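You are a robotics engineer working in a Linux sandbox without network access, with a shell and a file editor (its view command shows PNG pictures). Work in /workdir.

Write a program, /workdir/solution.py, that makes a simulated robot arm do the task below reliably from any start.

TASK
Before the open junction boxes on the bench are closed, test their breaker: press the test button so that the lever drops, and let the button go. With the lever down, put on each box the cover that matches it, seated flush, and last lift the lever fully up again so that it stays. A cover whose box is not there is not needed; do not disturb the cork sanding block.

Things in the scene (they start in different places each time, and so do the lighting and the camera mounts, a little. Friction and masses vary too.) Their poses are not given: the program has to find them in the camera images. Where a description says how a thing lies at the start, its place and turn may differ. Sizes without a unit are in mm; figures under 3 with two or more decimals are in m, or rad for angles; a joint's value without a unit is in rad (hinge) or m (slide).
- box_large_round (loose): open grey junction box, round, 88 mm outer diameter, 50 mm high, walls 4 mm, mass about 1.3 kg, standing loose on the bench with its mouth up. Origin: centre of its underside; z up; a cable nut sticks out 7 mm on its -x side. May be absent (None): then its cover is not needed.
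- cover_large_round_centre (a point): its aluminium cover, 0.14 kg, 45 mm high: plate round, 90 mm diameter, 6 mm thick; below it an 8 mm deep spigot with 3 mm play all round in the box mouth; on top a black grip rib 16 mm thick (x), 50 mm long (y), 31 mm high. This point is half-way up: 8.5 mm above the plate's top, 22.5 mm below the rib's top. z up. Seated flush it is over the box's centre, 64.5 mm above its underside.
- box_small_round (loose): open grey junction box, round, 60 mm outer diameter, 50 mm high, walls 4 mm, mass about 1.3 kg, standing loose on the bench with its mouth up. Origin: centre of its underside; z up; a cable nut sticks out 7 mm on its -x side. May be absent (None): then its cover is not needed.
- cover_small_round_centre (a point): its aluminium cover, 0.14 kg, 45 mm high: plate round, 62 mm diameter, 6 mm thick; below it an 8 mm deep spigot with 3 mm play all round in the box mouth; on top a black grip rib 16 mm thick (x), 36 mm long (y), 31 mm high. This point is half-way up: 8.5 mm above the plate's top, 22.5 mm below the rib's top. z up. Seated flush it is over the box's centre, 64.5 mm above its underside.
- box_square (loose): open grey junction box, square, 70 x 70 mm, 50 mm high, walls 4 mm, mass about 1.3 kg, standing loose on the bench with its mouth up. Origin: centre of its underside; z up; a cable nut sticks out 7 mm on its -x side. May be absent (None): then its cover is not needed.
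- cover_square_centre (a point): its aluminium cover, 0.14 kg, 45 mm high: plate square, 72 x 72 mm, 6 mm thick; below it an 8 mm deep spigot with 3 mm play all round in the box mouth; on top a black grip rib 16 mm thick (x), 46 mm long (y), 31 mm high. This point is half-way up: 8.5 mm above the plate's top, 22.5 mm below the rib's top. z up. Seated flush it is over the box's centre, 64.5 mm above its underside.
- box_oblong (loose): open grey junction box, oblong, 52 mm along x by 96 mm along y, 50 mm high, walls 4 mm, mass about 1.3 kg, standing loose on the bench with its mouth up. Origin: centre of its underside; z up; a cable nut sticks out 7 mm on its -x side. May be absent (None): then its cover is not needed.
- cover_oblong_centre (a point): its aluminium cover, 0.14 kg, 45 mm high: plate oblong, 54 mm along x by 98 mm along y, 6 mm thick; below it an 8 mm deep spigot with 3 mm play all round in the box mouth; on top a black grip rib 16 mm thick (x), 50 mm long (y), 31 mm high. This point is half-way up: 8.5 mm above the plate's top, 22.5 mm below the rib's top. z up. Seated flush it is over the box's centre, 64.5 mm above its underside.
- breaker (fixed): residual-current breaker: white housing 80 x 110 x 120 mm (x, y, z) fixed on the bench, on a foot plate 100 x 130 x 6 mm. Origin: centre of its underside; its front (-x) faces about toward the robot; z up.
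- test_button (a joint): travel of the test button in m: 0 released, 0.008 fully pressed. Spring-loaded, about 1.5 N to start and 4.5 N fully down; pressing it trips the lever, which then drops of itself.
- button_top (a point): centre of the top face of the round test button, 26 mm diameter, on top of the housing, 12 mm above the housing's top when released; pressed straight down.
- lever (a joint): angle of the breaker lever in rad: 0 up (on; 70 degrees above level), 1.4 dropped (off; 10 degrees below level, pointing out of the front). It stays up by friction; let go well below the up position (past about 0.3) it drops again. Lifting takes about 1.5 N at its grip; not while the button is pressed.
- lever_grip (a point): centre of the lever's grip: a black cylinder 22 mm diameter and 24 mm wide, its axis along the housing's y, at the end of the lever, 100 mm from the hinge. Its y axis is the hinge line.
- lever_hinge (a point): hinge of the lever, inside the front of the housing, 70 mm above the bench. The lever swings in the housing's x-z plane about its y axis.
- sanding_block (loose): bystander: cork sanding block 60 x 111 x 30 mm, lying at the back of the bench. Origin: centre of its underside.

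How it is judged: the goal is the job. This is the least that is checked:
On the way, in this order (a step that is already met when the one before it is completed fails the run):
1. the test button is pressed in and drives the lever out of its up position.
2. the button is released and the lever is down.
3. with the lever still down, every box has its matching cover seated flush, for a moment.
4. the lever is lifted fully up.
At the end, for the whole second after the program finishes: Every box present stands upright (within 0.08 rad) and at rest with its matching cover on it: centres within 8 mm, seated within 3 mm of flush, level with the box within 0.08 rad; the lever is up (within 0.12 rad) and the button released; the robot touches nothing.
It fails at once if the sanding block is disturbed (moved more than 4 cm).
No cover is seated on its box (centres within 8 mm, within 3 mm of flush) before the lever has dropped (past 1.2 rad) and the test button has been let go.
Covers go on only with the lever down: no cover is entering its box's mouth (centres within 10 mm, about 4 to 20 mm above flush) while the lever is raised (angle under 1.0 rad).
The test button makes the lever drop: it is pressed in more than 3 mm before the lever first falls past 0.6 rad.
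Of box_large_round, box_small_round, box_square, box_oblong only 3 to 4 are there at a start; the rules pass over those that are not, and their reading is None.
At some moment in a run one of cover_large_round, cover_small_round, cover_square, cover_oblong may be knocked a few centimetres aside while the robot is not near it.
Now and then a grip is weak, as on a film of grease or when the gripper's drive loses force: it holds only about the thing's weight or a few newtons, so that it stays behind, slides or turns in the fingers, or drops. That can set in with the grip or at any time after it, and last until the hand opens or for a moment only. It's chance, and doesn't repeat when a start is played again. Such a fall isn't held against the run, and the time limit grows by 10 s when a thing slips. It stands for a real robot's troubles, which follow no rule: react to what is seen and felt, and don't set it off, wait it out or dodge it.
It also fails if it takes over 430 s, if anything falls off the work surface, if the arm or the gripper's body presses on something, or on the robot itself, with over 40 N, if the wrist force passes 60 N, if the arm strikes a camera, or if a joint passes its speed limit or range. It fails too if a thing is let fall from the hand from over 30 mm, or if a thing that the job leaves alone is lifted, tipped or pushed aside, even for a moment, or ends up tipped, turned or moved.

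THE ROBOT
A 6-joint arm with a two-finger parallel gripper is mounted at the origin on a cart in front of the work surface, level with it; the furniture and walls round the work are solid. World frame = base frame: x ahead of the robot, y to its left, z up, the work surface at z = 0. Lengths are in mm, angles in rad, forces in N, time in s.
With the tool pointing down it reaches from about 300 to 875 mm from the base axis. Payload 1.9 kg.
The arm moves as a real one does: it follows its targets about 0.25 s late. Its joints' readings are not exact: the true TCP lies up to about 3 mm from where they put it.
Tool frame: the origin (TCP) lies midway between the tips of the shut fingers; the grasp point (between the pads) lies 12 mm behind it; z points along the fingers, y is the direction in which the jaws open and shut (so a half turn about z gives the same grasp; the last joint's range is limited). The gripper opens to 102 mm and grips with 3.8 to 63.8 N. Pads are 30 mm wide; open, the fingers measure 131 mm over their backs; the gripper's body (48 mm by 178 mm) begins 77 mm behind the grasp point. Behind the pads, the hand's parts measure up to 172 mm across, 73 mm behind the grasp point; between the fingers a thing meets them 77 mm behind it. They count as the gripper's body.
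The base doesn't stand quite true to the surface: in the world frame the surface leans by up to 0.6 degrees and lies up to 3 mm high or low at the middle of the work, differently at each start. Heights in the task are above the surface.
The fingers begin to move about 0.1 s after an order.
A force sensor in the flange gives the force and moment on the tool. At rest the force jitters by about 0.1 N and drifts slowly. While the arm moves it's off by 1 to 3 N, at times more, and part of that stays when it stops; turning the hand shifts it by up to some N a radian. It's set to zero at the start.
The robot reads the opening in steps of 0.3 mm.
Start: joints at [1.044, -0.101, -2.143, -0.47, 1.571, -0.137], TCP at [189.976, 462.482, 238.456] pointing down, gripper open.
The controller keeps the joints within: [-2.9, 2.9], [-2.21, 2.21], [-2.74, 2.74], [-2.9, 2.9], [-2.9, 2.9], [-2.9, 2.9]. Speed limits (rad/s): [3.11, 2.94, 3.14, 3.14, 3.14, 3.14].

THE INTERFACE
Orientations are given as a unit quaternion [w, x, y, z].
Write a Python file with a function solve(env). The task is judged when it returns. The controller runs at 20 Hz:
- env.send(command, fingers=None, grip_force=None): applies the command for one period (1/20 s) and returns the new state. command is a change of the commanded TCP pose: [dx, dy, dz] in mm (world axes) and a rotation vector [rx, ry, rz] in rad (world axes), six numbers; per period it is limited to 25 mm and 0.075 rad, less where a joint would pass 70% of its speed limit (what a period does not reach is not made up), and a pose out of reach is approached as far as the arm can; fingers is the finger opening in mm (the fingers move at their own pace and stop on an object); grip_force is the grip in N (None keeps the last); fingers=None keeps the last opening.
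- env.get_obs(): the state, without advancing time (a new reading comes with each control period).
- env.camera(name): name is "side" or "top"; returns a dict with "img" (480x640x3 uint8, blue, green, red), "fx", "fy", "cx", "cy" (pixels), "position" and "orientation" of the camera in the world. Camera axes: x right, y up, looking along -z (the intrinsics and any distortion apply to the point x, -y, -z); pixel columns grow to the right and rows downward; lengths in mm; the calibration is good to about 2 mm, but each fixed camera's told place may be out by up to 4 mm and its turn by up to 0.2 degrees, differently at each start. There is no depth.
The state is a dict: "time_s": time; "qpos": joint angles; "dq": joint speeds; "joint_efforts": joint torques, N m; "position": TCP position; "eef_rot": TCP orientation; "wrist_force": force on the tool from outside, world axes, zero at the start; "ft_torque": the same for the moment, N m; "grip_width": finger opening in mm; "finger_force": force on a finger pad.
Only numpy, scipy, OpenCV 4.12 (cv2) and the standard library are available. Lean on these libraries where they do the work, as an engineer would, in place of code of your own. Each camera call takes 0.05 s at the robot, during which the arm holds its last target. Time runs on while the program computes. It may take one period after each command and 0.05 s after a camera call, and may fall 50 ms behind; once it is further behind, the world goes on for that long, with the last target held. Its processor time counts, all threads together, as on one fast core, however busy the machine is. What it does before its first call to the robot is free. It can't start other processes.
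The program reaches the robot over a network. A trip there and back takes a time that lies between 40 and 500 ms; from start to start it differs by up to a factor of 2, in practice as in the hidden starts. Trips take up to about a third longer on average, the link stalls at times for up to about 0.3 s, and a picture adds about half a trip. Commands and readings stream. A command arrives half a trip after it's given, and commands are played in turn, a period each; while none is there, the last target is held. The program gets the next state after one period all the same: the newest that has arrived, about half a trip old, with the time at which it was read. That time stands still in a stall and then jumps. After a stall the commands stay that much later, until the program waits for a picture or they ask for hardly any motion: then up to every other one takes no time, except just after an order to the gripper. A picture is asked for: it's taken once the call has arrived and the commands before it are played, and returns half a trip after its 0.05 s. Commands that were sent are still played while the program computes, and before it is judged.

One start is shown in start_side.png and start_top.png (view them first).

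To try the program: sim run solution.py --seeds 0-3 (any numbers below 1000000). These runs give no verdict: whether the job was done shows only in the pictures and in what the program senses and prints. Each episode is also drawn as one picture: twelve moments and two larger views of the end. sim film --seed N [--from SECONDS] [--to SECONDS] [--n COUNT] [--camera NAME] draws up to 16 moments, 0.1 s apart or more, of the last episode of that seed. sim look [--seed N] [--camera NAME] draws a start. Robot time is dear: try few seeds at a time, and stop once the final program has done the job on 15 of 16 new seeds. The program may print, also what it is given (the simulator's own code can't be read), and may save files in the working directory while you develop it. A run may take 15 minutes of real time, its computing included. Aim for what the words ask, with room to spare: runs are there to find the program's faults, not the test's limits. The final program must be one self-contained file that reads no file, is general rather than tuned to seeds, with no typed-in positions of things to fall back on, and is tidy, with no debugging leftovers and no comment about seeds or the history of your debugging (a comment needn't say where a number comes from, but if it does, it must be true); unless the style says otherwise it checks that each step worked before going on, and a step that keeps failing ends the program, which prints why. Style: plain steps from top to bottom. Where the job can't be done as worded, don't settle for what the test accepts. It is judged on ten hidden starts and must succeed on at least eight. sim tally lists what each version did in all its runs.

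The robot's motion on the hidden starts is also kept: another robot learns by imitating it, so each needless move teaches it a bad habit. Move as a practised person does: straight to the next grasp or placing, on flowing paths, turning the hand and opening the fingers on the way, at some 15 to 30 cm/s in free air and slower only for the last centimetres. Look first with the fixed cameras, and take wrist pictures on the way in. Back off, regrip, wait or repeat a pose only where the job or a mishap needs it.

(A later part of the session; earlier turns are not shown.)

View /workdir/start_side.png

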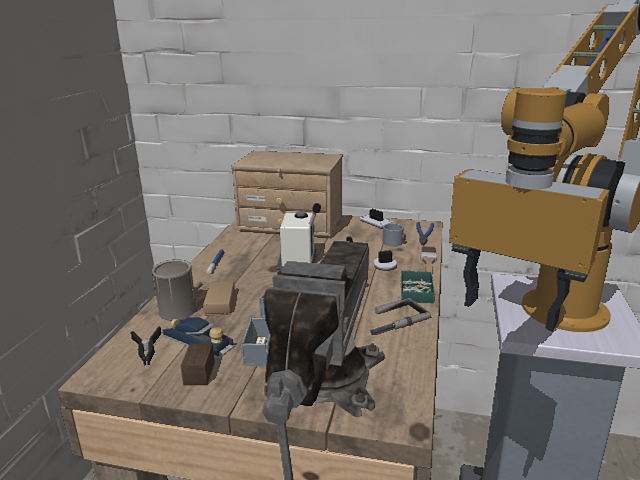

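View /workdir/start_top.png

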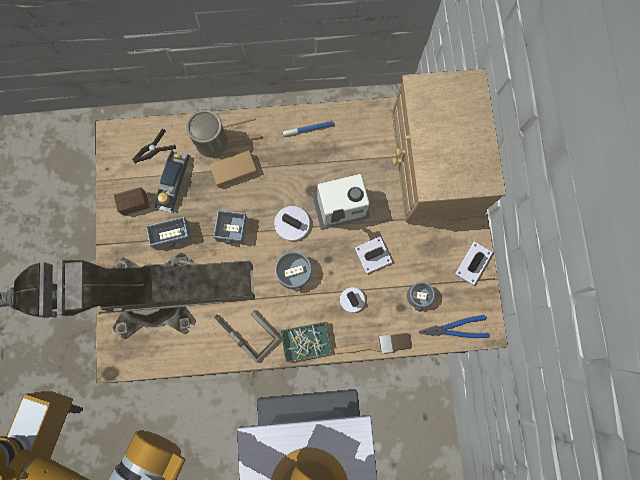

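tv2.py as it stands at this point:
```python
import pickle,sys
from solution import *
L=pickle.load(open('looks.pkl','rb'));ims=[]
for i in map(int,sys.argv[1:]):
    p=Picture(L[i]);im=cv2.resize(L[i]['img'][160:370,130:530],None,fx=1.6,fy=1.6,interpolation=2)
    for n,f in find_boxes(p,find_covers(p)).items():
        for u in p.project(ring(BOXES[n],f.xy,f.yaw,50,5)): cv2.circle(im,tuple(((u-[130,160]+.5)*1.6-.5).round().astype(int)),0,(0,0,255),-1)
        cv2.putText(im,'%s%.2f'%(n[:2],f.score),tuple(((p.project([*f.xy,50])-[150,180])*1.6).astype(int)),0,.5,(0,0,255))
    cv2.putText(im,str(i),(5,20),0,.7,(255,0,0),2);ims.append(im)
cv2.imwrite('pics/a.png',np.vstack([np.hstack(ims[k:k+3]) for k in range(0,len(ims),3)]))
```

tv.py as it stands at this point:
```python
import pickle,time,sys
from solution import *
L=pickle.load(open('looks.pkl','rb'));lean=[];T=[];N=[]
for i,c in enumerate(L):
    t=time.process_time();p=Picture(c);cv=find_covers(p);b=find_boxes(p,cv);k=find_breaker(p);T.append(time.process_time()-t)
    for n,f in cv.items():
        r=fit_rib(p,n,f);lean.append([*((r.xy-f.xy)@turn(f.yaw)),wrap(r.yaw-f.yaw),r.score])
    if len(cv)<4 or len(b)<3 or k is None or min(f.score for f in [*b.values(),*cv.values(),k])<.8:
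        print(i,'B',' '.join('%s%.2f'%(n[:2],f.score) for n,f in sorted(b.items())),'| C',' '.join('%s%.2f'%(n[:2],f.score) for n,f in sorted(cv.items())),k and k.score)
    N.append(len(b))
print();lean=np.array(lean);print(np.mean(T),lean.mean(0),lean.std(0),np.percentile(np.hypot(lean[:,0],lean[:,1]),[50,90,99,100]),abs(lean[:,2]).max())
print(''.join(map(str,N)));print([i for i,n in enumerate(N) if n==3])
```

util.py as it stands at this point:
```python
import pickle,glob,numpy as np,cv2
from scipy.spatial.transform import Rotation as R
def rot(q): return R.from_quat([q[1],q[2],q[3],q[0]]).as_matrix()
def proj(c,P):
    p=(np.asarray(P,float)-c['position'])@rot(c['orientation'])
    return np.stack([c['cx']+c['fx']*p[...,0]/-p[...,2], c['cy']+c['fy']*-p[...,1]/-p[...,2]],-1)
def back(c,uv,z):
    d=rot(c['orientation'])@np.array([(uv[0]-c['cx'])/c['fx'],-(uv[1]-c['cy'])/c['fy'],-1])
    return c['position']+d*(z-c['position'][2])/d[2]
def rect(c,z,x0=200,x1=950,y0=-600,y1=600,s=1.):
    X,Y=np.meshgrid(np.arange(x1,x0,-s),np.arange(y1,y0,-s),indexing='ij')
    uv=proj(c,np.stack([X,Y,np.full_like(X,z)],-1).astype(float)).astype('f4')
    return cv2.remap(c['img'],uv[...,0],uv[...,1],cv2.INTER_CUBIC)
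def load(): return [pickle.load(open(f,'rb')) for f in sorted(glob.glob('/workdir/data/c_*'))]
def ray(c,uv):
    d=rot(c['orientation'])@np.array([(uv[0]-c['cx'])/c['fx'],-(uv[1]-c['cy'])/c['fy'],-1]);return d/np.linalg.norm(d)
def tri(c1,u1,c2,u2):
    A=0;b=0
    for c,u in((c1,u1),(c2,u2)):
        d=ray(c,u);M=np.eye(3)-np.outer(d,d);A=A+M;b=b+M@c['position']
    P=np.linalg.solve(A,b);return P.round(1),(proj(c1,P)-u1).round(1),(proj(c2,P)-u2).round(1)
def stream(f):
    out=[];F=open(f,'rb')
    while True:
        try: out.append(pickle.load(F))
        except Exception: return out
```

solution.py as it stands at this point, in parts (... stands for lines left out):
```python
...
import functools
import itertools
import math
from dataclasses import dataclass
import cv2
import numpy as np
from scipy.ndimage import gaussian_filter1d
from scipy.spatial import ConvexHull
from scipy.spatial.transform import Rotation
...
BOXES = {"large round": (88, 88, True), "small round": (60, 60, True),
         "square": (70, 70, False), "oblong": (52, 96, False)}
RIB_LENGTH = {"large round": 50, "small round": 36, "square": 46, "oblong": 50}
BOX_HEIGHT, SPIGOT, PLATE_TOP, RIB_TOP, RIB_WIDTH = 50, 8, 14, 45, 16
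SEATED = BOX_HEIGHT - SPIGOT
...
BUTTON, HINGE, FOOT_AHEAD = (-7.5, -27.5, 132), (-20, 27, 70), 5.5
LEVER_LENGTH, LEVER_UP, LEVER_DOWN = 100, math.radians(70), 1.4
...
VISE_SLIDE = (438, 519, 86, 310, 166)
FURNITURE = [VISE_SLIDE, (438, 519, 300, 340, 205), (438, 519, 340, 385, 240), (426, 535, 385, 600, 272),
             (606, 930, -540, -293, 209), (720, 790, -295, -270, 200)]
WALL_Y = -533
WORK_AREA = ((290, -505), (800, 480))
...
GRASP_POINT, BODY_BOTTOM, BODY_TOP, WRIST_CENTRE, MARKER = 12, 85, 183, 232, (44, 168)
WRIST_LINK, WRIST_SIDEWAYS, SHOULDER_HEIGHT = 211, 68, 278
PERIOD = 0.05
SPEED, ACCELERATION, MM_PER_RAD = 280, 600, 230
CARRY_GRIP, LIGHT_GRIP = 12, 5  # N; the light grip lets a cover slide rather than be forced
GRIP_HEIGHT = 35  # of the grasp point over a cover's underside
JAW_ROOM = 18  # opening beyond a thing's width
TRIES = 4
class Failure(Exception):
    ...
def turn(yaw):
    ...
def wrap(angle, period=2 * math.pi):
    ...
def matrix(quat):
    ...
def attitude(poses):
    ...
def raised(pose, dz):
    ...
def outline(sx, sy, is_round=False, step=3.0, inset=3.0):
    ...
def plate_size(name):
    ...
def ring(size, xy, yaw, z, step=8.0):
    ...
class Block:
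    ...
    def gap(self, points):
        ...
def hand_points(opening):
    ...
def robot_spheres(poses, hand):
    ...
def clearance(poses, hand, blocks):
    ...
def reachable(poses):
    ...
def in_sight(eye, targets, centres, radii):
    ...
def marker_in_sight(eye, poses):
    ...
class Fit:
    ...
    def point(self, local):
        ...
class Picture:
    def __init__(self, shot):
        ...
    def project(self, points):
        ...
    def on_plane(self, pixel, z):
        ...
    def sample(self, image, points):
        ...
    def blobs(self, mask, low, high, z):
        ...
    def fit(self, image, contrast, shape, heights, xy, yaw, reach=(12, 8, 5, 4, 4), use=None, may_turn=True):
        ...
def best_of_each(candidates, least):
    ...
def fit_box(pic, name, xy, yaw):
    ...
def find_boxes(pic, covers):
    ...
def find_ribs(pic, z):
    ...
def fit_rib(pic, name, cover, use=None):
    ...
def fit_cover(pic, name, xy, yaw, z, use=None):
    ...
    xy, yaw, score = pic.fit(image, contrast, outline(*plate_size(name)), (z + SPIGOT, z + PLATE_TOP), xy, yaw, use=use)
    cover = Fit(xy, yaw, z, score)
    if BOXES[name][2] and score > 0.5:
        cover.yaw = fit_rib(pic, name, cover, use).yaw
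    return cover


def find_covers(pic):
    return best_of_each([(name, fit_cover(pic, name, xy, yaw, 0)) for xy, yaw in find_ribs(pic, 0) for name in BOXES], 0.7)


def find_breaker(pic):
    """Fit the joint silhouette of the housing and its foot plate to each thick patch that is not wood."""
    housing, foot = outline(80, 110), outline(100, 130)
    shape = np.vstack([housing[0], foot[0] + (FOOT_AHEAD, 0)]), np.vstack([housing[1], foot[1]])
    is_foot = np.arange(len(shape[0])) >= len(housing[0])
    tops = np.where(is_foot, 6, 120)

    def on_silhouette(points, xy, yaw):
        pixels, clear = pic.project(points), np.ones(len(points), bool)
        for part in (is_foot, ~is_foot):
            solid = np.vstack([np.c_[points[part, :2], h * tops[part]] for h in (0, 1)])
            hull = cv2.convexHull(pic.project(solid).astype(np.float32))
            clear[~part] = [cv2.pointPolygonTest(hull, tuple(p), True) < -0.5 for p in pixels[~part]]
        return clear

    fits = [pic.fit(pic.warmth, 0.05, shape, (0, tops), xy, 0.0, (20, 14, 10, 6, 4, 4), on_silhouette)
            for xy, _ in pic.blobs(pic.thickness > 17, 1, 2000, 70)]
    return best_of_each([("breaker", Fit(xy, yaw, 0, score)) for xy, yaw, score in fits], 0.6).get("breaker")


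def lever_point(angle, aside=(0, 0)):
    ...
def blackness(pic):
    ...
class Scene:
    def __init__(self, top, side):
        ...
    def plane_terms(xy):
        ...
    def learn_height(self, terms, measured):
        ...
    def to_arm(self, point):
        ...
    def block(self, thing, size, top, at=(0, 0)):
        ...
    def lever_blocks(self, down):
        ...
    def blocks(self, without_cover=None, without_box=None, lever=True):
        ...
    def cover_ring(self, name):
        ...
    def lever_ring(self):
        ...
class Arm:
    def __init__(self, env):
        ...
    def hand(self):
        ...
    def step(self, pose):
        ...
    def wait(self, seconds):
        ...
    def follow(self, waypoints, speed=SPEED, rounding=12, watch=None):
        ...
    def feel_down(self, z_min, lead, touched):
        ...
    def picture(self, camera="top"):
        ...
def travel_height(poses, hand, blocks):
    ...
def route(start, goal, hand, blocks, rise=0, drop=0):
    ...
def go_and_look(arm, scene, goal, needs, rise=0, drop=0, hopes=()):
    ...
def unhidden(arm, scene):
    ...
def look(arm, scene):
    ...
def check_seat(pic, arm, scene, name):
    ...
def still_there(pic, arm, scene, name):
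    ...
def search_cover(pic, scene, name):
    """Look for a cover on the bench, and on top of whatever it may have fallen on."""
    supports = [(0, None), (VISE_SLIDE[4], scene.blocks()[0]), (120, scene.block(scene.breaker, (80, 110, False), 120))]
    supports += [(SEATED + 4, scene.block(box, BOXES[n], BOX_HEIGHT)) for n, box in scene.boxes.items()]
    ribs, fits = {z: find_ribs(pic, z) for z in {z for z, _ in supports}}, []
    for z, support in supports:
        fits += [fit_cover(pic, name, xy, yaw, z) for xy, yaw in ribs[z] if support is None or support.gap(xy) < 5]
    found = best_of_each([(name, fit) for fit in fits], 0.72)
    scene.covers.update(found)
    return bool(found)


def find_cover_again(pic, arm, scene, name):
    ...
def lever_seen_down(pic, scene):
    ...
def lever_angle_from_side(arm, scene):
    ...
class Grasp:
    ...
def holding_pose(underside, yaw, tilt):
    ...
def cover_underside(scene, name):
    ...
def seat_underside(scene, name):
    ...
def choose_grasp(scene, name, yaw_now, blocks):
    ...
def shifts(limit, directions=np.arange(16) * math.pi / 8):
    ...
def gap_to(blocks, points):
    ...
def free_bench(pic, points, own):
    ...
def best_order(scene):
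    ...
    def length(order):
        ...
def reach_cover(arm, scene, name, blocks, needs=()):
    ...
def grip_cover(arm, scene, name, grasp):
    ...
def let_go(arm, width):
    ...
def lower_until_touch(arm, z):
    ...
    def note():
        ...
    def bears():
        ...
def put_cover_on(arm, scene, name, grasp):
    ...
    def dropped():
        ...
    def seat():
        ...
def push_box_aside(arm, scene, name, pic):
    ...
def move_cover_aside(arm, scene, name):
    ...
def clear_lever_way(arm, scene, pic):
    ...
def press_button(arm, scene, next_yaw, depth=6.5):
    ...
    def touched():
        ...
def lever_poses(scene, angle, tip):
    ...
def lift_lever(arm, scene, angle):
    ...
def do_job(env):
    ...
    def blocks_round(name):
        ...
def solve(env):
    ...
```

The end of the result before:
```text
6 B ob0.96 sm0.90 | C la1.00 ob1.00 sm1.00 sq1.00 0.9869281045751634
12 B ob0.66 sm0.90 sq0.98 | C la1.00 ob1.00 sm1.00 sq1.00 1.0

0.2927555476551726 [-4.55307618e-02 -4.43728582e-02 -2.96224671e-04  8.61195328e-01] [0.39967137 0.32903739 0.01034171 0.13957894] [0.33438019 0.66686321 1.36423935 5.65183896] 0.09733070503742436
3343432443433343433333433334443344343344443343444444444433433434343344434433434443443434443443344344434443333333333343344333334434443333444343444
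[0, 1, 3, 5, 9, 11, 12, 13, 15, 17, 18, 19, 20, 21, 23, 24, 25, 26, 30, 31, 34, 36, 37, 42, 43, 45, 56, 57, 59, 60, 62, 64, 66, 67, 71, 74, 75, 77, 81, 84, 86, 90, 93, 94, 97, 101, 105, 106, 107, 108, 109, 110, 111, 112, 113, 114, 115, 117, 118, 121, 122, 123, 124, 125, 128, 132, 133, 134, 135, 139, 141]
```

```bash
cd /workdir; cat > tv3.py <<'E'
import pickle,sys
from solution import *
L=pickle.load(open('looks.pkl','rb'))
for i in (6,12):
    p=Picture(L[i]);cv=find_covers(p)
    brass = p.red - p.blue
    screws = (brass - cv2.medianBlur(brass, 5) > 0.12 * p.light) & (p.thickness > 4)
    for xy,yaw in list(p.blobs(cv2.dilate(screws.astype(np.uint8), np.ones((5, 5), np.uint8)), 45, 260, 12))+[(xy,0) for xy,_ in p.blobs(p.thickness > 9, 1, 450, 25)]:
        print(i,xy.round(),round(yaw,2),[(round(fit_box(p,n,xy,yaw).score,2),round(p.fit(p.warmth, 0.05, outline(*BOXES[n]), (0, BOX_HEIGHT), xy, yaw)[2],2)) for n in BOXES])
E
python3 tv3.py; python3 tv2.py 6 12 62
```

View /workdir/pics/a.png

```text
6 [712. 114.] -0.7 [(np.float64(0.93), 0.93), (np.float64(0.45), 0.45), (np.float64(0.41), 0.41), (np.float64(0.27), 0.27)]
6 [623. 342.] -0.03 [(np.float64(0.24), 0.24), (np.float64(0.9), 0.9), (np.float64(0.21), 0.21), (np.float64(0.17), 0.17)]
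6 [ 415. -307.] 0.34 [(np.float64(0.32), 0.32), (np.float64(0.34), 0.34), (np.float64(0.42), 0.42), (np.float64(0.96), 0.96)]
6 [764. 291.] 0 [(np.float64(0.2), 0.2), (np.float64(0.16), 0.16), (np.float64(0.14), 0.14), (np.float64(0.1), 0.1)]
6 [710. 112.] 0 [(np.float64(0.93), 0.93), (np.float64(0.45), 0.45), (np.float64(0.39), 0.39), (np.float64(0.32), 0.32)]
6 [649.  -0.] 0 [(np.float64(0.14), 0.14), (np.float64(0.11), 0.11), (np.float64(0.08), 0.08), (np.float64(0.36), 0.36)]
6 [621. 341.] 0 [(np.float64(0.24), 0.24), (np.float64(0.9), 0.9), (np.float64(0.16), 0.16), (np.float64(0.19), 0.19)]
6 [ 538. -236.] 0 [(np.float64(0.0), 0.0), (np.float64(0.55), 0.55), (np.float64(0.0), 0.2), (np.float64(0.16), 0.16)]
6 [ 480. -422.] 0 [(np.float64(0.48), 0.48), (np.float64(0.35), 0.35), (np.float64(0.23), 0.23), (np.float64(0.18), 0.18)]
6 [ 419. -192.] 0 [(np.float64(0.15), 0.15), (np.float64(0.26), 0.26), (np.float64(0.71), 0.71), (np.float64(0.19), 0.19)]
6 [ 414. -306.] 0 [(np.float64(0.21), 0.21), (np.float64(0.34), 0.34), (np.float64(0.31), 0.31), (np.float64(0.96), 0.96)]
6 [340. -37.] 0 [(np.float64(0.0), 0.25), (np.float64(0.0), 0.42), (np.float64(0.0), 0.76), (np.float64(0.0), 0.28)]
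12 [723.  36.] 0.29 [(np.float64(0.22), 0.22), (np.float64(0.24), 0.24), (np.float64(0.5), 0.5), (np.float64(1.0), 1.0)]
12 [640. 175.] 0.02 [(np.float64(0.27), 0.27), (np.float64(0.32), 0.32), (np.float64(0.98), 0.98), (np.float64(0.45), 0.45)]
12 [ 536. -233.] -0.45 [(np.float64(0.17), 0.17), (np.float64(0.9), 0.9), (np.float64(0.21), 0.21), (np.float64(0.17), 0.17)]
12 [ 336. -336.] 0.0 [(np.float64(0.0), 0.0), (np.float64(0.11), 0.11), (np.float64(0.07), 0.07), (np.float64(0.27), 0.27)]
12 [764. 291.] 0 [(np.float64(0.18), 0.18), (np.float64(0.13), 0.13), (np.float64(0.16), 0.16), (np.float64(0.1), 0.1)]
12 [721.  36.] 0 [(np.float64(0.12), 0.12), (np.float64(0.26), 0.26), (np.float64(0.23), 0.23), (np.float64(1.0), 1.0)]
12 [638. 175.] 0 [(np.float64(0.27), 0.27), (np.float64(0.29), 0.29), (np.float64(0.98), 0.98), (np.float64(0.45), 0.45)]
12 [636. 292.] 0 [(np.float64(0.1), 0.1), (np.float64(0.31), 0.31), (np.float64(0.26), 0.26), (np.float64(0.39), 0.39)]
12 [ 535. -233.] 0 [(np.float64(0.21), 0.21), (np.float64(0.89), 0.89), (np.float64(0.22), 0.22), (np.float64(0.09), 0.09)]
12 [514. 178.] 0 [(np.float64(0.13), 0.13), (np.float64(0.15), 0.15), (np.float64(0.24), 0.24), (np.float64(0.27), 0.27)]
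12 [512. 368.] 0 [(np.float64(0.05), 0.05), (np.float64(0.0), 0.0), (np.float64(0.16), 0.16), (np.float64(0.08), 0.08)]
12 [498. -12.] 0 [(np.float64(0.0), 0.0), (np.float64(0.79), 0.79), (np.float64(0.2), 0.2), (np.float64(0.1), 0.1)]
12 [471. 156.] 0 [(np.float64(0.05), 0.05), (np.float64(0.13), 0.13), (np.float64(0.0), 0.0), (np.float64(0.5), 0.5)]
12 [ 438. -136.] 0 [(np.float64(0.87), 0.87), (np.float64(0.24), 0.24), (np.float64(0.16), 0.16), (np.float64(0.17), 0.17)]
12 [ 436. -298.] 0 [(np.float64(0.16), 0.16), (np.float64(0.1), 0.1), (np.float64(0.1), 0.1), (np.float64(0.12), 0.12)]
12 [337. -19.] 0 [(np.float64(0.0), 0.21), (np.float64(0.0), 0.37), (np.float64(0.0), 0.64), (np.float64(0.0), 0.34)]
```

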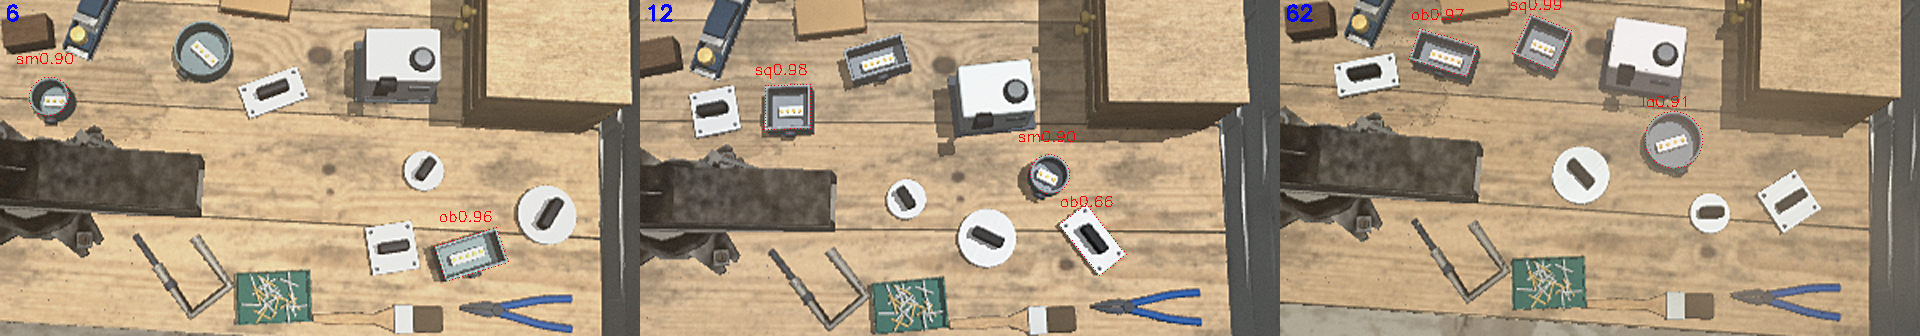

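```bash
cd /workdir; python3 - <<'E'
s=open('solution.py').read()
a=s.index("def find_covers");b=s.index("def find_breaker")
s=s[:a]+'''def has_rib(pic, name, cover):
    rib = pic.sample(pic.grey, ring((6, RIB_LENGTH[name] - 12, False), cover.xy, cover.yaw, cover.z + 30, step=3))
    plate = pic.sample(pic.grey, ring((*np.subtract(BOXES[name][:2], 6), BOXES[name][2]), cover.xy, cover.yaw, cover.z + PLATE_TOP))
    return np.percentile(rib, 80) < 0.55 * np.median(plate)


def find_covers(pic):
    fits = [(name, fit_cover(pic, name, xy, yaw, 0)) for xy, yaw in find_ribs(pic, 0) for name in BOXES]
    return best_of_each([(name, fit) for name, fit in fits if has_rib(pic, name, fit)], 0.7)


'''+s[b:]
s=s.replace("for fit in fits], 0.72)","for fit in fits if has_rib(pic, name, fit)], 0.72)")
open('solution.py','w').write(s)
E
python3 tv.py; cat > tv3.py <<'E'
import pickle,sys
from solution import *
L=pickle.load(open('looks.pkl','rb'));r=[]
for i,c in enumerate(L):
    p=Picture(c);cv=find_covers(p);b=find_boxes(p,cv);k=find_breaker(p)
    for n,cover in cv.items():
        rib = p.sample(p.grey, ring((6, RIB_LENGTH[n] - 12, False), cover.xy, cover.yaw, cover.z + 30, step=3))
        plate = p.sample(p.grey, ring((*np.subtract(BOXES[n][:2], 6), BOXES[n][2]), cover.xy, cover.yaw, cover.z + PLATE_TOP));r.append(np.percentile(rib,80)/np.median(plate))
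    for xy,_ in p.blobs(p.thickness > 9, 1, 4500, 25):
        if min(math.dist(xy,f.xy) for f in [*cv.values(),*b.values(),k])>35 and not(xy[0]<545 and xy[1]>70) and not(xy[0]>700 and xy[1]>250) and math.dist(xy,(340,-25))>40: print(i,xy.round())
print(np.percentile(r,[50,90,99,100]))
E
python3 tv3.py
cat > dev.py <<'E'
import sys,pickle,time,os
sys.path.insert(0,'/workdir')
import numpy as np, solution
class Rec:
    def __init__(s,env):
        s.env=env;s.name='/workdir/data/run_%d.pkl'%time.time_ns();s.F=open(s.name,'wb');print(s.name)
    def put(s,x): pickle.dump(x,s.F);s.F.flush()
    def get_obs(s): return s.env.get_obs()
    def send(s,c,**k):
        o=s.env.send(c,**k);s.put(('s',np.array(c),k,o));return o
    def camera(s,n):
        p=s.env.camera(n);s.put(('c',n,p,s.env.get_obs()));return p
def solve(env):
    import builtins
    r=Rec(env)
    def pr(*a):
        t='%.1f '%env.get_obs()['time_s']+' '.join(map(str,a));print(t);r.put(('p',t))
    solution.print=pr
    np.set_printoptions(precision=2,suppress=True,legacy='1.25')
    solution.solve(r)
E
sim run dev.py --seeds 0
```

```text

0.29529074506206876 [-5.53155713e-02 -4.28472112e-02 -3.11022510e-04  8.63412076e-01] [0.32201142 0.33032914 0.01034711 0.13484896] [0.33438019 0.65733986 1.34815011 1.68626326] 0.09733070503742436
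3343433443433343433333433334443344343344443343444444444433433434343344434433434443443434443443344344434443333333333343344333334434443333444343444
[0, 1, 3, 5, 6, 9, 11, 12, 13, 15, 17, 18, 19, 20, 21, 23, 24, 25, 26, 30, 31, 34, 36, 37, 42, 43, 45, 56, 57, 59, 60, 62, 64, 66, 67, 71, 74, 75, 77, 81, 84, 86, 90, 93, 94, 97, 101, 105, 106, 107, 108, 109, 110, 111, 112, 113, 114, 115, 117, 118, 121, 122, 123, 124, 125, 128, 132, 133, 134, 135, 139, 141]
13 [320.  11.]
17 [320.  10.]
19 [318.  10.]
22 [318.  12.]
26 [318.  13.]
32 [319.  10.]
37 [319.  12.]
40 [319.  11.]
41 [546. 421.]
46 [318.  12.]
55 [320.  10.]
61 [319.  10.]
63 [319.  11.]
70 [319.  10.]
71 [318.  11.]
72 [319.  10.]
81 [317.  11.]
83 [318.  12.]
91 [318.  10.]
101 [318.  10.]
113 [319.  11.]
121 [319.  11.]
126 [546. 422.]
129 [319.  10.]
135 [320.  13.]
138 [319.  11.]
[0.22209735 0.30971004 0.37128241 0.41112751]
seed 0: ran (74.93 s, 0.28 s of it while the program computed)
  peaks (forces smoothed over 0.04 s; joint_speed as a share of its limit): {'wrist_N': 10.91, 'joint_speed': 0.34}
  printed:
    /workdir/data/run_1799216331758328481.pkl
    6.2   button 3.7286269150429234
    10.4   marker [5.6 0. ] 1.0 100 [562.67  64.15  70.     2.16   0.  ]
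    10.4   there small round [-0.  -0.1] 1.0
    10.4   grasp small round Grasp(width=16, twist=1.5707963267948966, tilt=0, yaw=2.1558779672397614, yaw_at_box=2.1558779672397614, room=27.894448682540347)
    10.4   lever down 0.21 -0.03
    15.2   marker [4.8 0.5] 1.0 127 [443.58 -81.64  93.99   2.16   0.  ]
    18.5   trace [(11.6, 0.02), (8.5, 0.01), (6.6, 0.02), (4.5, 0.02), (3.4, 0.01), (3.2, 0.02), (3.1, 0.01), (3.1, 0.0), (3.0, 0.01), (2.8, 0.01), (2.4, 0.01), (1.8, 0.01), (1.5, 0.01), (1.0, 0.01), (0.9, 0.01), (0.8, 0.01), (0.5, 0.01), (0.5, 0.0)]
    21.0   marker [4.  0.1] 1.0 120 [ 439.46 -114.25  115.33    1.95    0.  ]
    21.0   there large round [-0.1  0. ] 0.94
    21.0   grasp large round Grasp(width=16, twist=1.5707963267948966, tilt=0, yaw=1.4998549641824157, yaw_at_box=1.4998549641824157, room=56.62294830203233)
    27.4   marker [6.9 0.9] 1.0 70 [641.77 295.05  93.87   1.5    0.  ]
    27.4   seat small round [ 0.7 -1. ] off 1.2 lean 1.1 early 0.4 score 1.00
    29.3   trace [(12.2, 0.03), (11.2, 0.01), (10.0, 0.01), (7.6, 0.01), (5.9, 0.55)]
    32.9   marker [6.3 1.9] 0.99 130 [640.33 197.08  95.37   0.03   0.  ]
    32.9   there square [-0.2  0.3] 1.0
    32.9   grasp square Grasp(width=16, twist=-1.5707963267948963, tilt=0, yaw=-0.42572509409023773, yaw_at_box=-0.3954951253134287, room=26.134563758506168)
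    38.7   marker [ 4.4 -1.5] 1.0 136 [ 561.72 -228.57   94.36   -0.4     0.  ]
    38.7   seat large round [0.2 1.1] off 1.2 lean 1.7 early 5.9 score 0.98
    42.6   trace [(10.8, 0.01), (6.9, 0.01), (4.8, 0.01), (3.9, 0.0), (3.4, 0.02), (3.2, 0.02), (3.0, 0.02), (2.9, 0.01), (2.8, 0.01), (2.5, 0.01), (2.0, 0.01), (1.4, 0.01), (1.0, 0.01), (0.9, 0.01), (0.8, 0.01), (0.6, 0.01), (0.2, 0.0), (-0.3, 0.01), (-0.8, 0.0), (-1.1, 0.01), (-1.3, 0.01), (-1.4, 0.01), (-1.6, 0.1)]
    45.2   marker [ 4.4 -1.4] 1.0 133 [ 488.87 -273.11  113.92   -0.37    0.  ]
    45.2   there oblong [-0.   0.1] 1.0
    45.2   grasp oblong Grasp(width=50, twist=0.0, tilt=0, yaw=-0.3425407640105391, yaw_at_box=-0.2816020621204838, room=45.6823421749827)
    49.4   marker [ 2.7 -2.3] 1.0 124 [ 503.44 -362.54   94.55   -0.28    0.  ]
    49.4   seat square [1.3 0.8] off 1.3 lean 0.8 early -1.7 score 1.00
    52.0   trace [(13.3, 0.01), (8.8, 0.02), (5.9, 0.31), (4.5, 0.43), (3.6, 0.47), (3.3, 0.47), (3.3, 0.48), (3.1, 0.49), (3.0, 0.53), (2.8, 0.56), (2.6, 0.41)]
    55.4   marker [ 4.4 -1.4] 1.0 136 [530.42 -67.09  98.31   0.02   0.  ]
    55.4   seat oblong [3.  1.7] off 2.6 lean 0.3 early 8.3 score 1.00
    55.4 the oblong cover is not seated
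    57.9   marker [ 4.1 -0.7] 1.0 131 [ 515.01 -236.01  130.29   -0.15    0.  ]
    57.9   there oblong [0.  0.8] 0.98
    57.9   grasp oblong Grasp(width=50, twist=5.551115123125783e-17, tilt=0, yaw=-0.2799774612190842, yaw_at_box=-0.2816020621204838, room=15.001933082764424)
    61.7   marker [ 3.  -2.3] 1.0 125 [ 500.73 -365.11   93.81   -0.28    0.  ]
    64.3   trace [(11.9, 0.01), (7.8, 0.01), (5.4, 0.01), (4.1, 0.02), (3.5, 0.02), (3.3, 0.02), (3.2, 0.02), (3.0, 0.03), (2.9, 0.02), (2.6, 0.02), (2.1, 0.02), (2.0, 0.16)]
    67.7   marker [ 4.4 -1.7] 1.0 137 [530.05 -67.18  98.31   0.02   0.  ]
    67.7   seat oblong [ 1.3 -0.7] off 1.5 lean 0.4 early 2.0 score 1.00
    67.7   lever tip -11
    73.4   lever side 0.0 0.78 0.45
    73.4 done: the breaker is tested, all boxes are closed and the lever is up
seed 0 drawn, picture: /workdir/pics/film_7_0.png
1 run
```

View /workdir/pics/film_7_0.png

```bash
cd /workdir; cat > an.py <<'E'
import sys
from util import *
np.set_printoptions(precision=2,suppress=True,linewidth=200)
S=stream(sys.argv[1]);t0,t1=float(sys.argv[2]),float(sys.argv[3]);k=int(sys.argv[4]) if len(sys.argv)>4 else 2
cmd=np.array([189.73,462.06,237.7]);i=0
for s in S:
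    if s[0]=='s':
        cmd=cmd+s[1][:3];o=s[3];i+=1
        if t0<o['time_s']<t1 and i%k==0: print('%.2f'%o['time_s'],cmd,o['position'],o['wrist_force'],o['ft_torque'],round(o['grip_width'],1),round(o['finger_force'],1),s[2]['fingers'])
    if s[0]=='c' and t0<s[3]['time_s']<t1: print('PIC',s[3]['time_s'],s[3]['position'])
E
f=$(ls data/run_*|tail -1); python3 an.py $f 14 19.5; echo; python3 an.py $f 46 53
```

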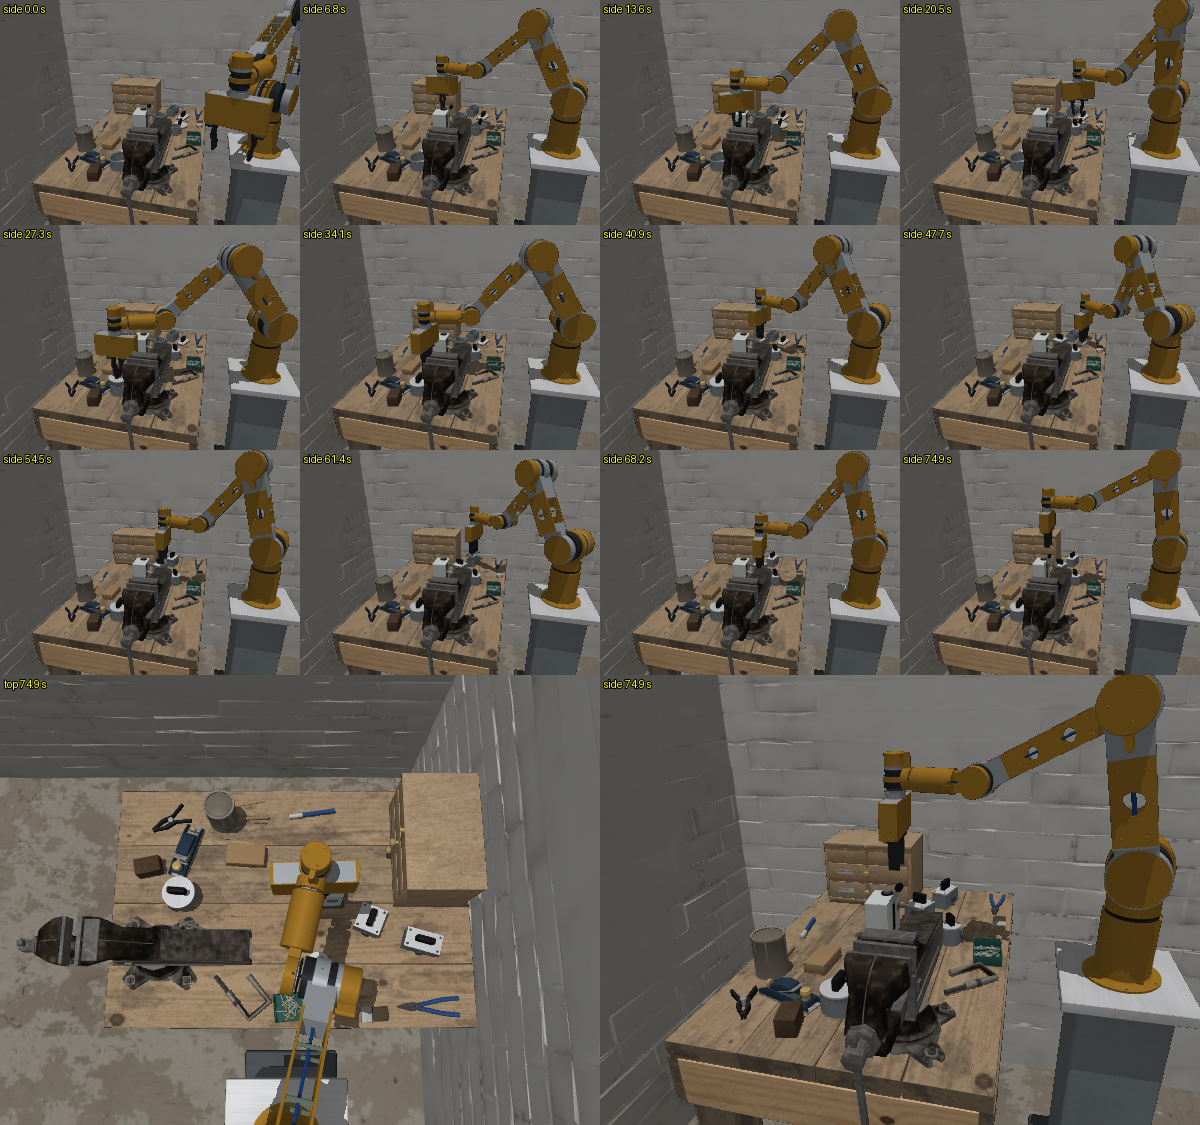

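```text
14.05 [443.69 -81.55  94.39] [551.71  -0.93 130.03] [-5.01 -0.46 -1.37] [-0.02  0.15 -0.  ] 15.9 12.0 0
14.19 [443.57 -81.64  93.99] [521.11 -24.43 134.16] [-4.91 -1.4  -1.34] [-0.05  0.18  0.  ] 15.9 12.0 0
14.29 [443.57 -81.64  93.99] [500.31 -40.59 131.73] [-4.68 -0.83 -1.12] [-0.05  0.19 -0.  ] 15.9 12.0 0
14.40 [443.57 -81.64  93.99] [479.84 -55.91 124.72] [-4.49 -2.58 -1.77] [-0.09  0.22 -0.01] 15.9 12.0 0
14.50 [443.57 -81.64  93.99] [465.05 -66.84 116.85] [-5.26 -0.88 -1.07] [-0.08  0.26 -0.  ] 15.9 12.0 0
PIC 15.2083 [444.21 -80.96  95.21]
15.26 [443.58 -81.64  93.95] [444.12 -81.02  95.1 ] [-5.06 -1.43 -1.44] [-0.04  0.18 -0.  ] 15.9 12.0 0
15.36 [443.75 -81.74  92.67] [444.   -81.11  94.95] [-4.73 -1.61 -1.57] [-0.05  0.18  0.  ] 15.9 12.0 0
15.45 [444.19 -82.01  89.36] [443.92 -81.15  94.87] [-4.66 -1.26 -1.49] [-0.04  0.18 -0.  ] 15.9 12.0 0
15.53 [444.37 -82.11  88.04] [443.89 -81.18  94.83] [-4.95 -1.52 -1.65] [-0.05  0.18  0.  ] 15.9 12.0 0
15.60 [444.38 -82.12  87.99] [443.87 -81.19  94.8 ] [-4.99 -2.01 -1.34] [-0.05  0.19  0.01] 15.9 12.0 0
15.75 [444.38 -82.12  87.68] [443.84 -81.2   94.76] [-4.65 -1.64 -1.83] [-0.06  0.18  0.  ] 15.9 12.0 0
15.86 [444.38 -82.12  86.08] [443.98 -81.26  94.64] [-4.99 -1.44 -1.55] [-0.05  0.18  0.  ] 15.9 12.0 0
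15.90 [444.38 -82.12  83.21] [444.11 -81.31  94.4 ] [-4.78 -1.33 -1.56] [-0.04  0.17 -0.  ] 15.9 12.0 0
15.99 [444.38 -82.12  79.74] [444.37 -81.45  93.  ] [-5.21 -1.14 -1.28] [-0.04  0.18 -0.  ] 15.9 12.0 0
16.15 [444.38 -82.12  76.24] [444.12 -81.48  89.53] [-4.96 -1.34 -2.03] [-0.04  0.18 -0.  ] 15.9 5.0 0
16.24 [444.38 -82.12  72.97] [444.29 -81.56  88.85] [-5.06 -1.41 -1.41] [-0.04  0.18 -0.  ] 15.9 5.0 0
16.30 [444.38 -82.12  70.84] [444.53 -81.65  88.71] [-4.81 -1.53 -1.67] [-0.05  0.19 -0.  ] 15.9 5.0 0
16.40 [444.38 -82.12  70.03] [444.71 -81.71  88.04] [-5.53 -1.54 -1.55] [-0.05  0.2  -0.  ] 15.9 5.0 0
16.53 [444.38 -82.12  69.99] [444.87 -81.76  86.22] [-5.09 -1.23 -1.24] [-0.04  0.17  0.  ] 15.9 5.0 0
16.63 [444.38 -82.12  69.99] [444.8  -81.74  83.54] [-5.08 -1.14 -1.58] [-0.03  0.19 -0.01] 15.9 5.0 0
16.75 [444.38 -82.12  69.99] [444.6  -81.67  79.6 ] [-5.27 -0.88 -1.61] [-0.04  0.18 -0.01] 15.9 5.0 0
16.84 [444.38 -82.12  69.99] [444.48 -81.63  76.53] [-4.3  -1.21 -1.66] [-0.05  0.18 -0.  ] 15.9 5.0 0
16.91 [444.38 -82.12  69.99] [444.41 -81.6   74.57] [-4.29 -1.73 -1.59] [-0.06  0.17 -0.  ] 15.9 5.0 0
17.01 [444.38 -82.12  69.99] [444.35 -81.61  72.45] [-4.63 -1.93 -1.57] [-0.07  0.18  0.  ] 15.9 5.0 0
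17.15 [444.38 -82.12  69.39] [444.54 -81.68  71.35] [-5.24 -1.59 -1.39] [-0.05  0.18 -0.  ] 15.9 5.0 0
17.25 [444.38 -82.12  68.79] [444.7  -81.74  71.23] [-5.46 -1.15 -1.39] [-0.03  0.18 -0.01] 15.9 5.0 0
17.36 [444.38 -82.12  68.19] [444.74 -81.75  71.12] [-5.08 -1.61 -1.47] [-0.04  0.18 -0.  ] 15.9 5.0 0
17.40 [444.38 -82.12  68.08] [444.74 -81.75  71.07] [-5.24 -1.59 -1.25] [-0.05  0.18 -0.  ] 15.9 5.0 0
17.50 [444.38 -82.12  68.  ] [444.7  -81.73  70.95] [-5.17 -1.8  -1.5 ] [-0.06  0.18  0.  ] 15.9 5.0 0
17.64 [444.38 -82.12  67.84] [444.72 -81.73  70.76] [-4.88 -1.77 -1.69] [-0.06  0.18 -0.  ] 15.9 5.0 0
17.74 [444.38 -82.12  67.59] [444.68 -81.73  70.36] [-5.48 -1.53 -1.53] [-0.04  0.18  0.  ] 15.9 5.0 0
17.85 [444.38 -82.12  67.07] [444.62 -81.7   69.84] [-5.22 -1.   -2.14] [-0.04  0.18 -0.  ] 15.9 5.0 0
17.93 [444.38 -82.12  66.71] [444.61 -81.71  69.47] [-5.04 -1.11 -1.7 ] [-0.05  0.18  0.  ] 15.9 5.0 0
18.05 [444.38 -82.12  66.24] [444.56 -81.68  69.  ] [-4.73 -1.33 -1.38] [-0.05  0.18 -0.  ] 15.9 5.0 0
18.13 [444.38 -82.12  65.92] [444.59 -81.7   68.88] [-4.79 -1.18 -1.16] [-0.04  0.18  0.  ] 15.9 5.0 0
18.23 [444.38 -82.12  65.84] [444.64 -81.71  68.79] [-4.83 -1.65 -1.42] [-0.05  0.17 -0.  ] 15.9 5.0 0
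18.36 [444.38 -82.12  65.66] [444.66 -81.72  68.53] [-4.83 -1.37 -1.34] [-0.06  0.18 -0.01] 15.9 5.0 0
18.38 [444.38 -82.12  65.48] [444.67 -81.72  68.48] [-4.97 -1.23 -1.29] [-0.05  0.19  0.  ] 15.9 5.0 0
18.53 [444.38 -82.12  65.48] [445.13 -81.88  68.36] [-6.23 -1.02  6.44] [0.08 0.56 0.01] 15.9 5.0 34
18.62 [444.38 -82.12  65.48] [445.41 -81.99  68.35] [-7.24 -0.85  9.19] [ 0.08  0.7  -0.  ] 15.9 5.0 34
18.70 [444.38 -82.12  65.48] [445.65 -82.07  68.29] [-7.03 -0.86 10.02] [ 0.03  0.71 -0.  ] 15.9 5.0 34
18.84 [444.38 -82.12  65.48] [445.72 -82.14  68.01] [-7.72 -1.16  9.71] [-0.06  0.73 -0.  ] 15.9 5.0 34
18.96 [444.38 -82.12  65.95] [445.75 -82.17  67.81] [-7.4  -1.6  10.21] [-0.09  0.75  0.  ] 15.9 5.0 34
19.02 [444.38 -82.12  69.33] [445.77 -82.2   67.71] [-7.27 -1.78  9.85] [-0.12  0.74  0.  ] 15.9 5.0 34
19.16 [444.38 -82.12  78.18] [445.14 -81.96  66.79] [-4.81 -1.34  0.13] [-0.05  0.16 -0.  ] 31.4 0.0 34
19.26 [444.34 -82.33  92.11] [444.86 -81.86  66.43] [-4.88 -1.01 -0.1 ] [-0.04  0.17 -0.  ] 33.8 0.0 34
19.36 [444.03 -84.39 104.97] [444.77 -81.82  66.34] [-5.21 -1.28 -0.59] [-0.05  0.17  0.  ] 34.1 0.0 34
19.37 [443.05 -90.77 111.21] [444.76 -81.82  66.34] [-5.11 -1.36 -0.15] [-0.05  0.19 -0.01] 34.1 0.0 34
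19.47 [441.66 -99.88 113.42] [444.63 -81.74  66.2 ] [-5.07 -1.25  0.08] [-0.04  0.17  0.01] 34.1 0.0 34

46.02 [ 425.77 -313.84   45.22] [ 486.34 -274.52  113.37] [ 4.38 -5.56 -0.2 ] [-0.19 -0.16 -0.07] 67.9 0.0 68
46.12 [ 425.72 -313.88   33.56] [ 482.69 -277.03  111.72] [ 4.36 -5.92  0.63] [-0.17 -0.18 -0.07] 67.9 0.0 68
46.21 [ 425.71 -313.88   27.94] [ 475.9  -281.78  108.47] [ 5.05 -5.57  0.48] [-0.18 -0.17 -0.07] 67.9 0.0 68
46.34 [ 425.71 -313.88   26.51] [ 460.96 -291.79   98.86] [ 3.86 -5.39 -1.  ] [-0.19 -0.15 -0.07] 67.9 0.0 68
46.43 [ 425.71 -313.88   26.45] [ 449.49 -299.4    89.89] [ 4.47 -4.92 -0.59] [-0.21 -0.11 -0.06] 67.9 0.0 68
46.48 [ 425.71 -313.88   26.45] [ 443.75 -303.32   84.44] [ 4.12 -4.89 -0.03] [-0.21 -0.1  -0.06] 67.9 0.0 68
46.57 [ 425.71 -313.88   26.45] [ 436.12 -308.64   74.07] [ 4.12 -5.31  0.97] [-0.21 -0.12 -0.07] 67.9 0.0 68
46.67 [ 425.71 -313.88   26.45] [ 430.31 -312.09   59.59] [ 3.5  -5.49  0.18] [-0.22 -0.11 -0.06] 67.9 0.0 0
46.74 [ 425.71 -313.88   26.45] [ 427.68 -312.97   48.87] [ 3.25 -6.15  0.  ] [-0.22 -0.13 -0.07] 67.9 0.0 0
46.84 [ 425.71 -313.88   26.45] [ 425.66 -313.14   37.66] [ 4.   -5.27 -0.46] [-0.21 -0.13 -0.06] 67.9 0.0 0
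47.02 [ 425.71 -313.88   26.45] [ 425.52 -313.45   29.85] [ 3.75 -5.47 -0.23] [-0.19 -0.13 -0.06] 67.9 0.0 0
47.14 [ 425.71 -313.88   26.92] [ 425.91 -313.82   28.96] [ 4.   -5.2   0.31] [-0.18 -0.13 -0.06] 67.9 0.0 0
47.23 [ 425.71 -313.88   30.3 ] [ 425.97 -313.89   28.58] [ 3.96 -5.59  0.11] [-0.18 -0.13 -0.05] 63.2 0.0 0
47.32 [ 425.71 -313.88   39.16] [ 426.02 -314.02   28.32] [ 3.24 -4.9   3.87] [ 0.03 -0.07 -0.06] 50.0 12.0 0
47.41 [ 425.72 -313.88   54.08] [ 426.15 -314.11   28.31] [ 2.88 -4.58  7.38] [ 0.17  0.03 -0.04] 50.0 12.0 0
47.54 [ 425.89 -313.99   72.58] [ 426.2  -314.17   28.31] [ 2.76 -4.44  7.46] [ 0.21  0.03 -0.04] 50.0 12.0 0
47.62 [ 428.57 -315.67   87.96] [ 426.2  -314.17   28.3 ] [ 2.97 -4.43  7.23] [ 0.21  0.03 -0.05] 50.0 12.0 0
47.72 [ 437.92 -321.52   97.1 ] [ 426.21 -314.17   28.32] [ 3.4  -4.62  5.13] [ 0.12 -0.09 -0.05] 50.0 12.0 0
47.81 [ 453.42 -331.23  102.5 ] [ 425.61 -313.63   28.47] [ 4.48 -6.   -1.51] [-0.2  -0.12 -0.07] 50.0 12.0 0
47.90 [ 472.04 -342.88  105.99] [ 425.18 -313.21   31.67] [ 4.93 -5.37 -2.34] [-0.19 -0.15 -0.07] 50.0 12.0 0
48.03 [ 487.94 -352.84  106.68] [ 425.35 -313.38   44.84] [ 4.61 -5.64 -1.31] [-0.22 -0.15 -0.08] 50.0 12.0 0
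48.09 [ 498.5  -359.45  103.13] [ 425.38 -313.39   52.99] [ 3.92 -5.86 -2.76] [-0.22 -0.1  -0.06] 50.0 12.0 0
48.18 [ 502.43 -361.91   97.12] [ 426.4  -314.05   67.41] [ 4.26 -5.97 -1.71] [-0.17 -0.1  -0.07] 50.0 12.0 0
48.33 [ 503.34 -362.48   94.8 ] [ 434.22 -319.27   88.72] [ 4.11 -5.51 -0.44] [-0.17 -0.07 -0.06] 50.0 12.0 0
48.43 [ 503.44 -362.54   94.54] [ 444.81 -326.     97.89] [ 3.86 -5.64 -1.48] [-0.18 -0.08 -0.06] 50.0 12.0 0
48.54 [ 503.44 -362.54   94.54] [ 460.53 -335.9   104.46] [ 3.26 -5.48 -0.7 ] [-0.2  -0.11 -0.07] 50.0 12.0 0
48.58 [ 503.44 -362.54   94.54] [ 466.9  -339.87  105.9 ] [ 3.68 -5.07 -0.66] [-0.18 -0.13 -0.05] 50.0 12.0 0
48.64 [ 503.44 -362.54   94.54] [ 475.46 -345.17  106.92] [ 4.78 -6.34 -1.3 ] [-0.2  -0.15 -0.05] 50.0 12.0 0
PIC 49.4167 [ 503.36 -361.98   95.56]
49.51 [ 503.45 -362.54   94.5 ] [ 503.48 -362.05   95.45] [ 4.02 -5.4  -1.14] [-0.18 -0.13 -0.06] 50.0 12.0 0
49.58 [ 503.8  -362.39   93.21] [ 503.55 -362.06   95.4 ] [ 3.83 -5.28 -1.35] [-0.18 -0.13 -0.06] 50.0 12.0 0
49.67 [ 504.75 -361.99   89.67] [ 503.6  -362.09   95.35] [ 4.49 -5.27 -1.41] [-0.18 -0.13 -0.05] 50.0 12.0 0
49.83 [ 505.21 -361.8    87.95] [ 503.65 -362.11   95.32] [ 3.93 -5.39 -0.73] [-0.18 -0.12 -0.07] 50.0 12.0 0
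49.92 [ 505.25 -361.78   87.81] [ 503.65 -362.12   95.31] [ 4.27 -5.07 -0.79] [-0.18 -0.14 -0.06] 50.0 12.0 0
50.00 [ 505.25 -361.78   87.5 ] [ 503.67 -362.13   95.3 ] [ 4.03 -5.44 -1.18] [-0.19 -0.14 -0.06] 50.0 12.0 0
50.10 [ 505.25 -361.78   85.9 ] [ 503.81 -362.16   95.15] [ 4.31 -5.15 -1.13] [-0.18 -0.14 -0.07] 50.0 12.0 0
50.23 [ 505.25 -361.78   83.03] [ 504.42 -362.03   93.5 ] [ 3.79 -5.45 -0.94] [-0.19 -0.13 -0.06] 50.0 12.0 0
50.32 [ 505.25 -361.78   79.56] [ 504.75 -361.61   91.11] [ 4.54 -5.31 -1.27] [-0.18 -0.14 -0.07] 50.0 12.0 0
50.42 [ 505.25 -361.78   76.06] [ 504.95 -361.24   89.21] [ 4.07 -5.25 -1.83] [-0.18 -0.14 -0.06] 50.0 5.0 0
50.51 [ 505.25 -361.78   72.79] [ 505.21 -361.26   88.76] [ 4.06 -5.12 -1.42] [-0.19 -0.13 -0.06] 50.0 5.0 0
50.62 [ 505.25 -361.78   70.66] [ 505.54 -361.46   88.6 ] [ 3.95 -4.95 -0.94] [-0.18 -0.13 -0.05] 50.0 5.0 0
50.73 [ 505.25 -361.78   69.85] [ 505.78 -361.64   87.64] [ 3.78 -5.37 -0.83] [-0.19 -0.14 -0.06] 50.0 5.0 0
50.73 [ 505.25 -361.78   69.81] [ 505.8  -361.66   87.52] [ 3.87 -5.35 -0.88] [-0.18 -0.13 -0.06] 50.0 5.0 0
50.90 [ 505.25 -361.78   69.81] [ 506.09 -361.91   83.45] [ 3.75 -5.57 -1.26] [-0.18 -0.14 -0.06] 50.0 5.0 0
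50.97 [ 505.25 -361.78   69.81] [ 505.92 -361.76   81.08] [ 3.89 -5.38 -1.14] [-0.19 -0.14 -0.07] 50.0 5.0 0
51.09 [ 505.25 -361.78   69.81] [ 505.58 -361.43   76.63] [ 4.05 -5.59 -1.93] [-0.19 -0.13 -0.05] 50.0 5.0 0
51.23 [ 505.25 -361.78   69.81] [ 505.58 -361.58   73.72] [ 3.97 -6.44 -1.  ] [-0.48 -0.05 -0.06] 50.0 5.0 0
51.33 [ 505.25 -361.78   69.81] [ 505.54 -361.57   72.29] [ 3.52 -6.9  -0.77] [-0.59 -0.02 -0.06] 50.0 5.0 0
51.43 [ 505.25 -361.78   69.21] [ 505.53 -361.56   71.43] [ 3.58 -7.22 -1.11] [-0.63 -0.01 -0.06] 50.0 5.0 0
51.53 [ 505.25 -361.78   68.61] [ 505.52 -361.55   71.09] [ 3.56 -7.06 -1.04] [-0.64 -0.01 -0.05] 50.0 5.0 0
51.54 [ 505.25 -361.78   68.08] [ 505.52 -361.56   71.08] [ 3.58 -6.96 -0.83] [-0.64 -0.01 -0.05] 50.0 5.0 0
51.63 [ 505.25 -361.78   68.01] [ 505.52 -361.56   70.95] [ 3.82 -6.77 -0.95] [-0.66 -0.01 -0.05] 50.0 5.0 0
51.77 [ 505.25 -361.78   67.86] [ 505.49 -361.55   70.81] [ 3.59 -7.49 -0.61] [-0.7  -0.02 -0.05] 50.0 5.0 0
51.92 [ 505.25 -361.78   67.71] [ 505.48 -361.55   70.61] [ 3.57 -7.76 -0.85] [-0.72  0.01 -0.05] 50.0 5.0 0
52.01 [ 505.25 -361.78   67.48] [ 505.55 -361.57   70.38] [ 3.13 -6.84  2.24] [-0.48  0.15 -0.04] 50.0 5.0 0
52.12 [ 505.25 -361.78   67.48] [ 505.9  -361.69   70.36] [ 2.36 -5.43  5.79] [-0.23  0.21 -0.05] 50.0 5.0 68
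52.17 [ 505.25 -361.78   67.48] [ 506.05 -361.74   70.35] [ 2.34 -5.01  7.13] [-0.11  0.22 -0.06] 50.0 5.0 68
52.27 [ 505.25 -361.78   67.48] [ 506.26 -361.83   70.34] [ 1.99 -4.7   8.39] [ 0.03  0.24 -0.05] 50.0 5.0 68
52.41 [ 505.25 -361.78   67.55] [ 506.43 -361.92   70.29] [ 1.7  -4.18 10.27] [ 0.14  0.3  -0.06] 50.0 5.0 68
52.43 [ 505.25 -361.78   69.1 ] [ 506.45 -361.93   70.28] [ 1.67 -4.11 10.23] [ 0.14  0.27 -0.05] 50.0 5.0 68
52.62 [ 505.25 -361.78   74.99] [ 506.06 -361.47   69.08] [ 4.09 -5.63 -0.52] [-0.19 -0.12 -0.06] 61.2 0.0 68
52.70 [ 505.26 -361.66   86.74] [ 505.81 -361.17   68.33] [ 4.06 -5.63 -0.37] [-0.2  -0.14 -0.06] 66.5 0.0 68
52.82 [ 505.41 -359.88  100.89] [ 505.69 -361.04   68.02] [ 4.56 -5.7  -0.11] [-0.2  -0.14 -0.06] 67.9 0.0 68
52.90 [ 506.13 -351.46  110.29] [ 505.6  -361.08   67.98] [ 4.26 -5.78 -0.28] [-0.2  -0.15 -0.06] 67.9 0.0 68
52.98 [ 507.47 -335.77  114.56] [ 505.51 -361.06   67.91] [ 4.18 -5.69 -0.11] [-0.2  -0.15 -0.07] 67.9 0.0 68
```

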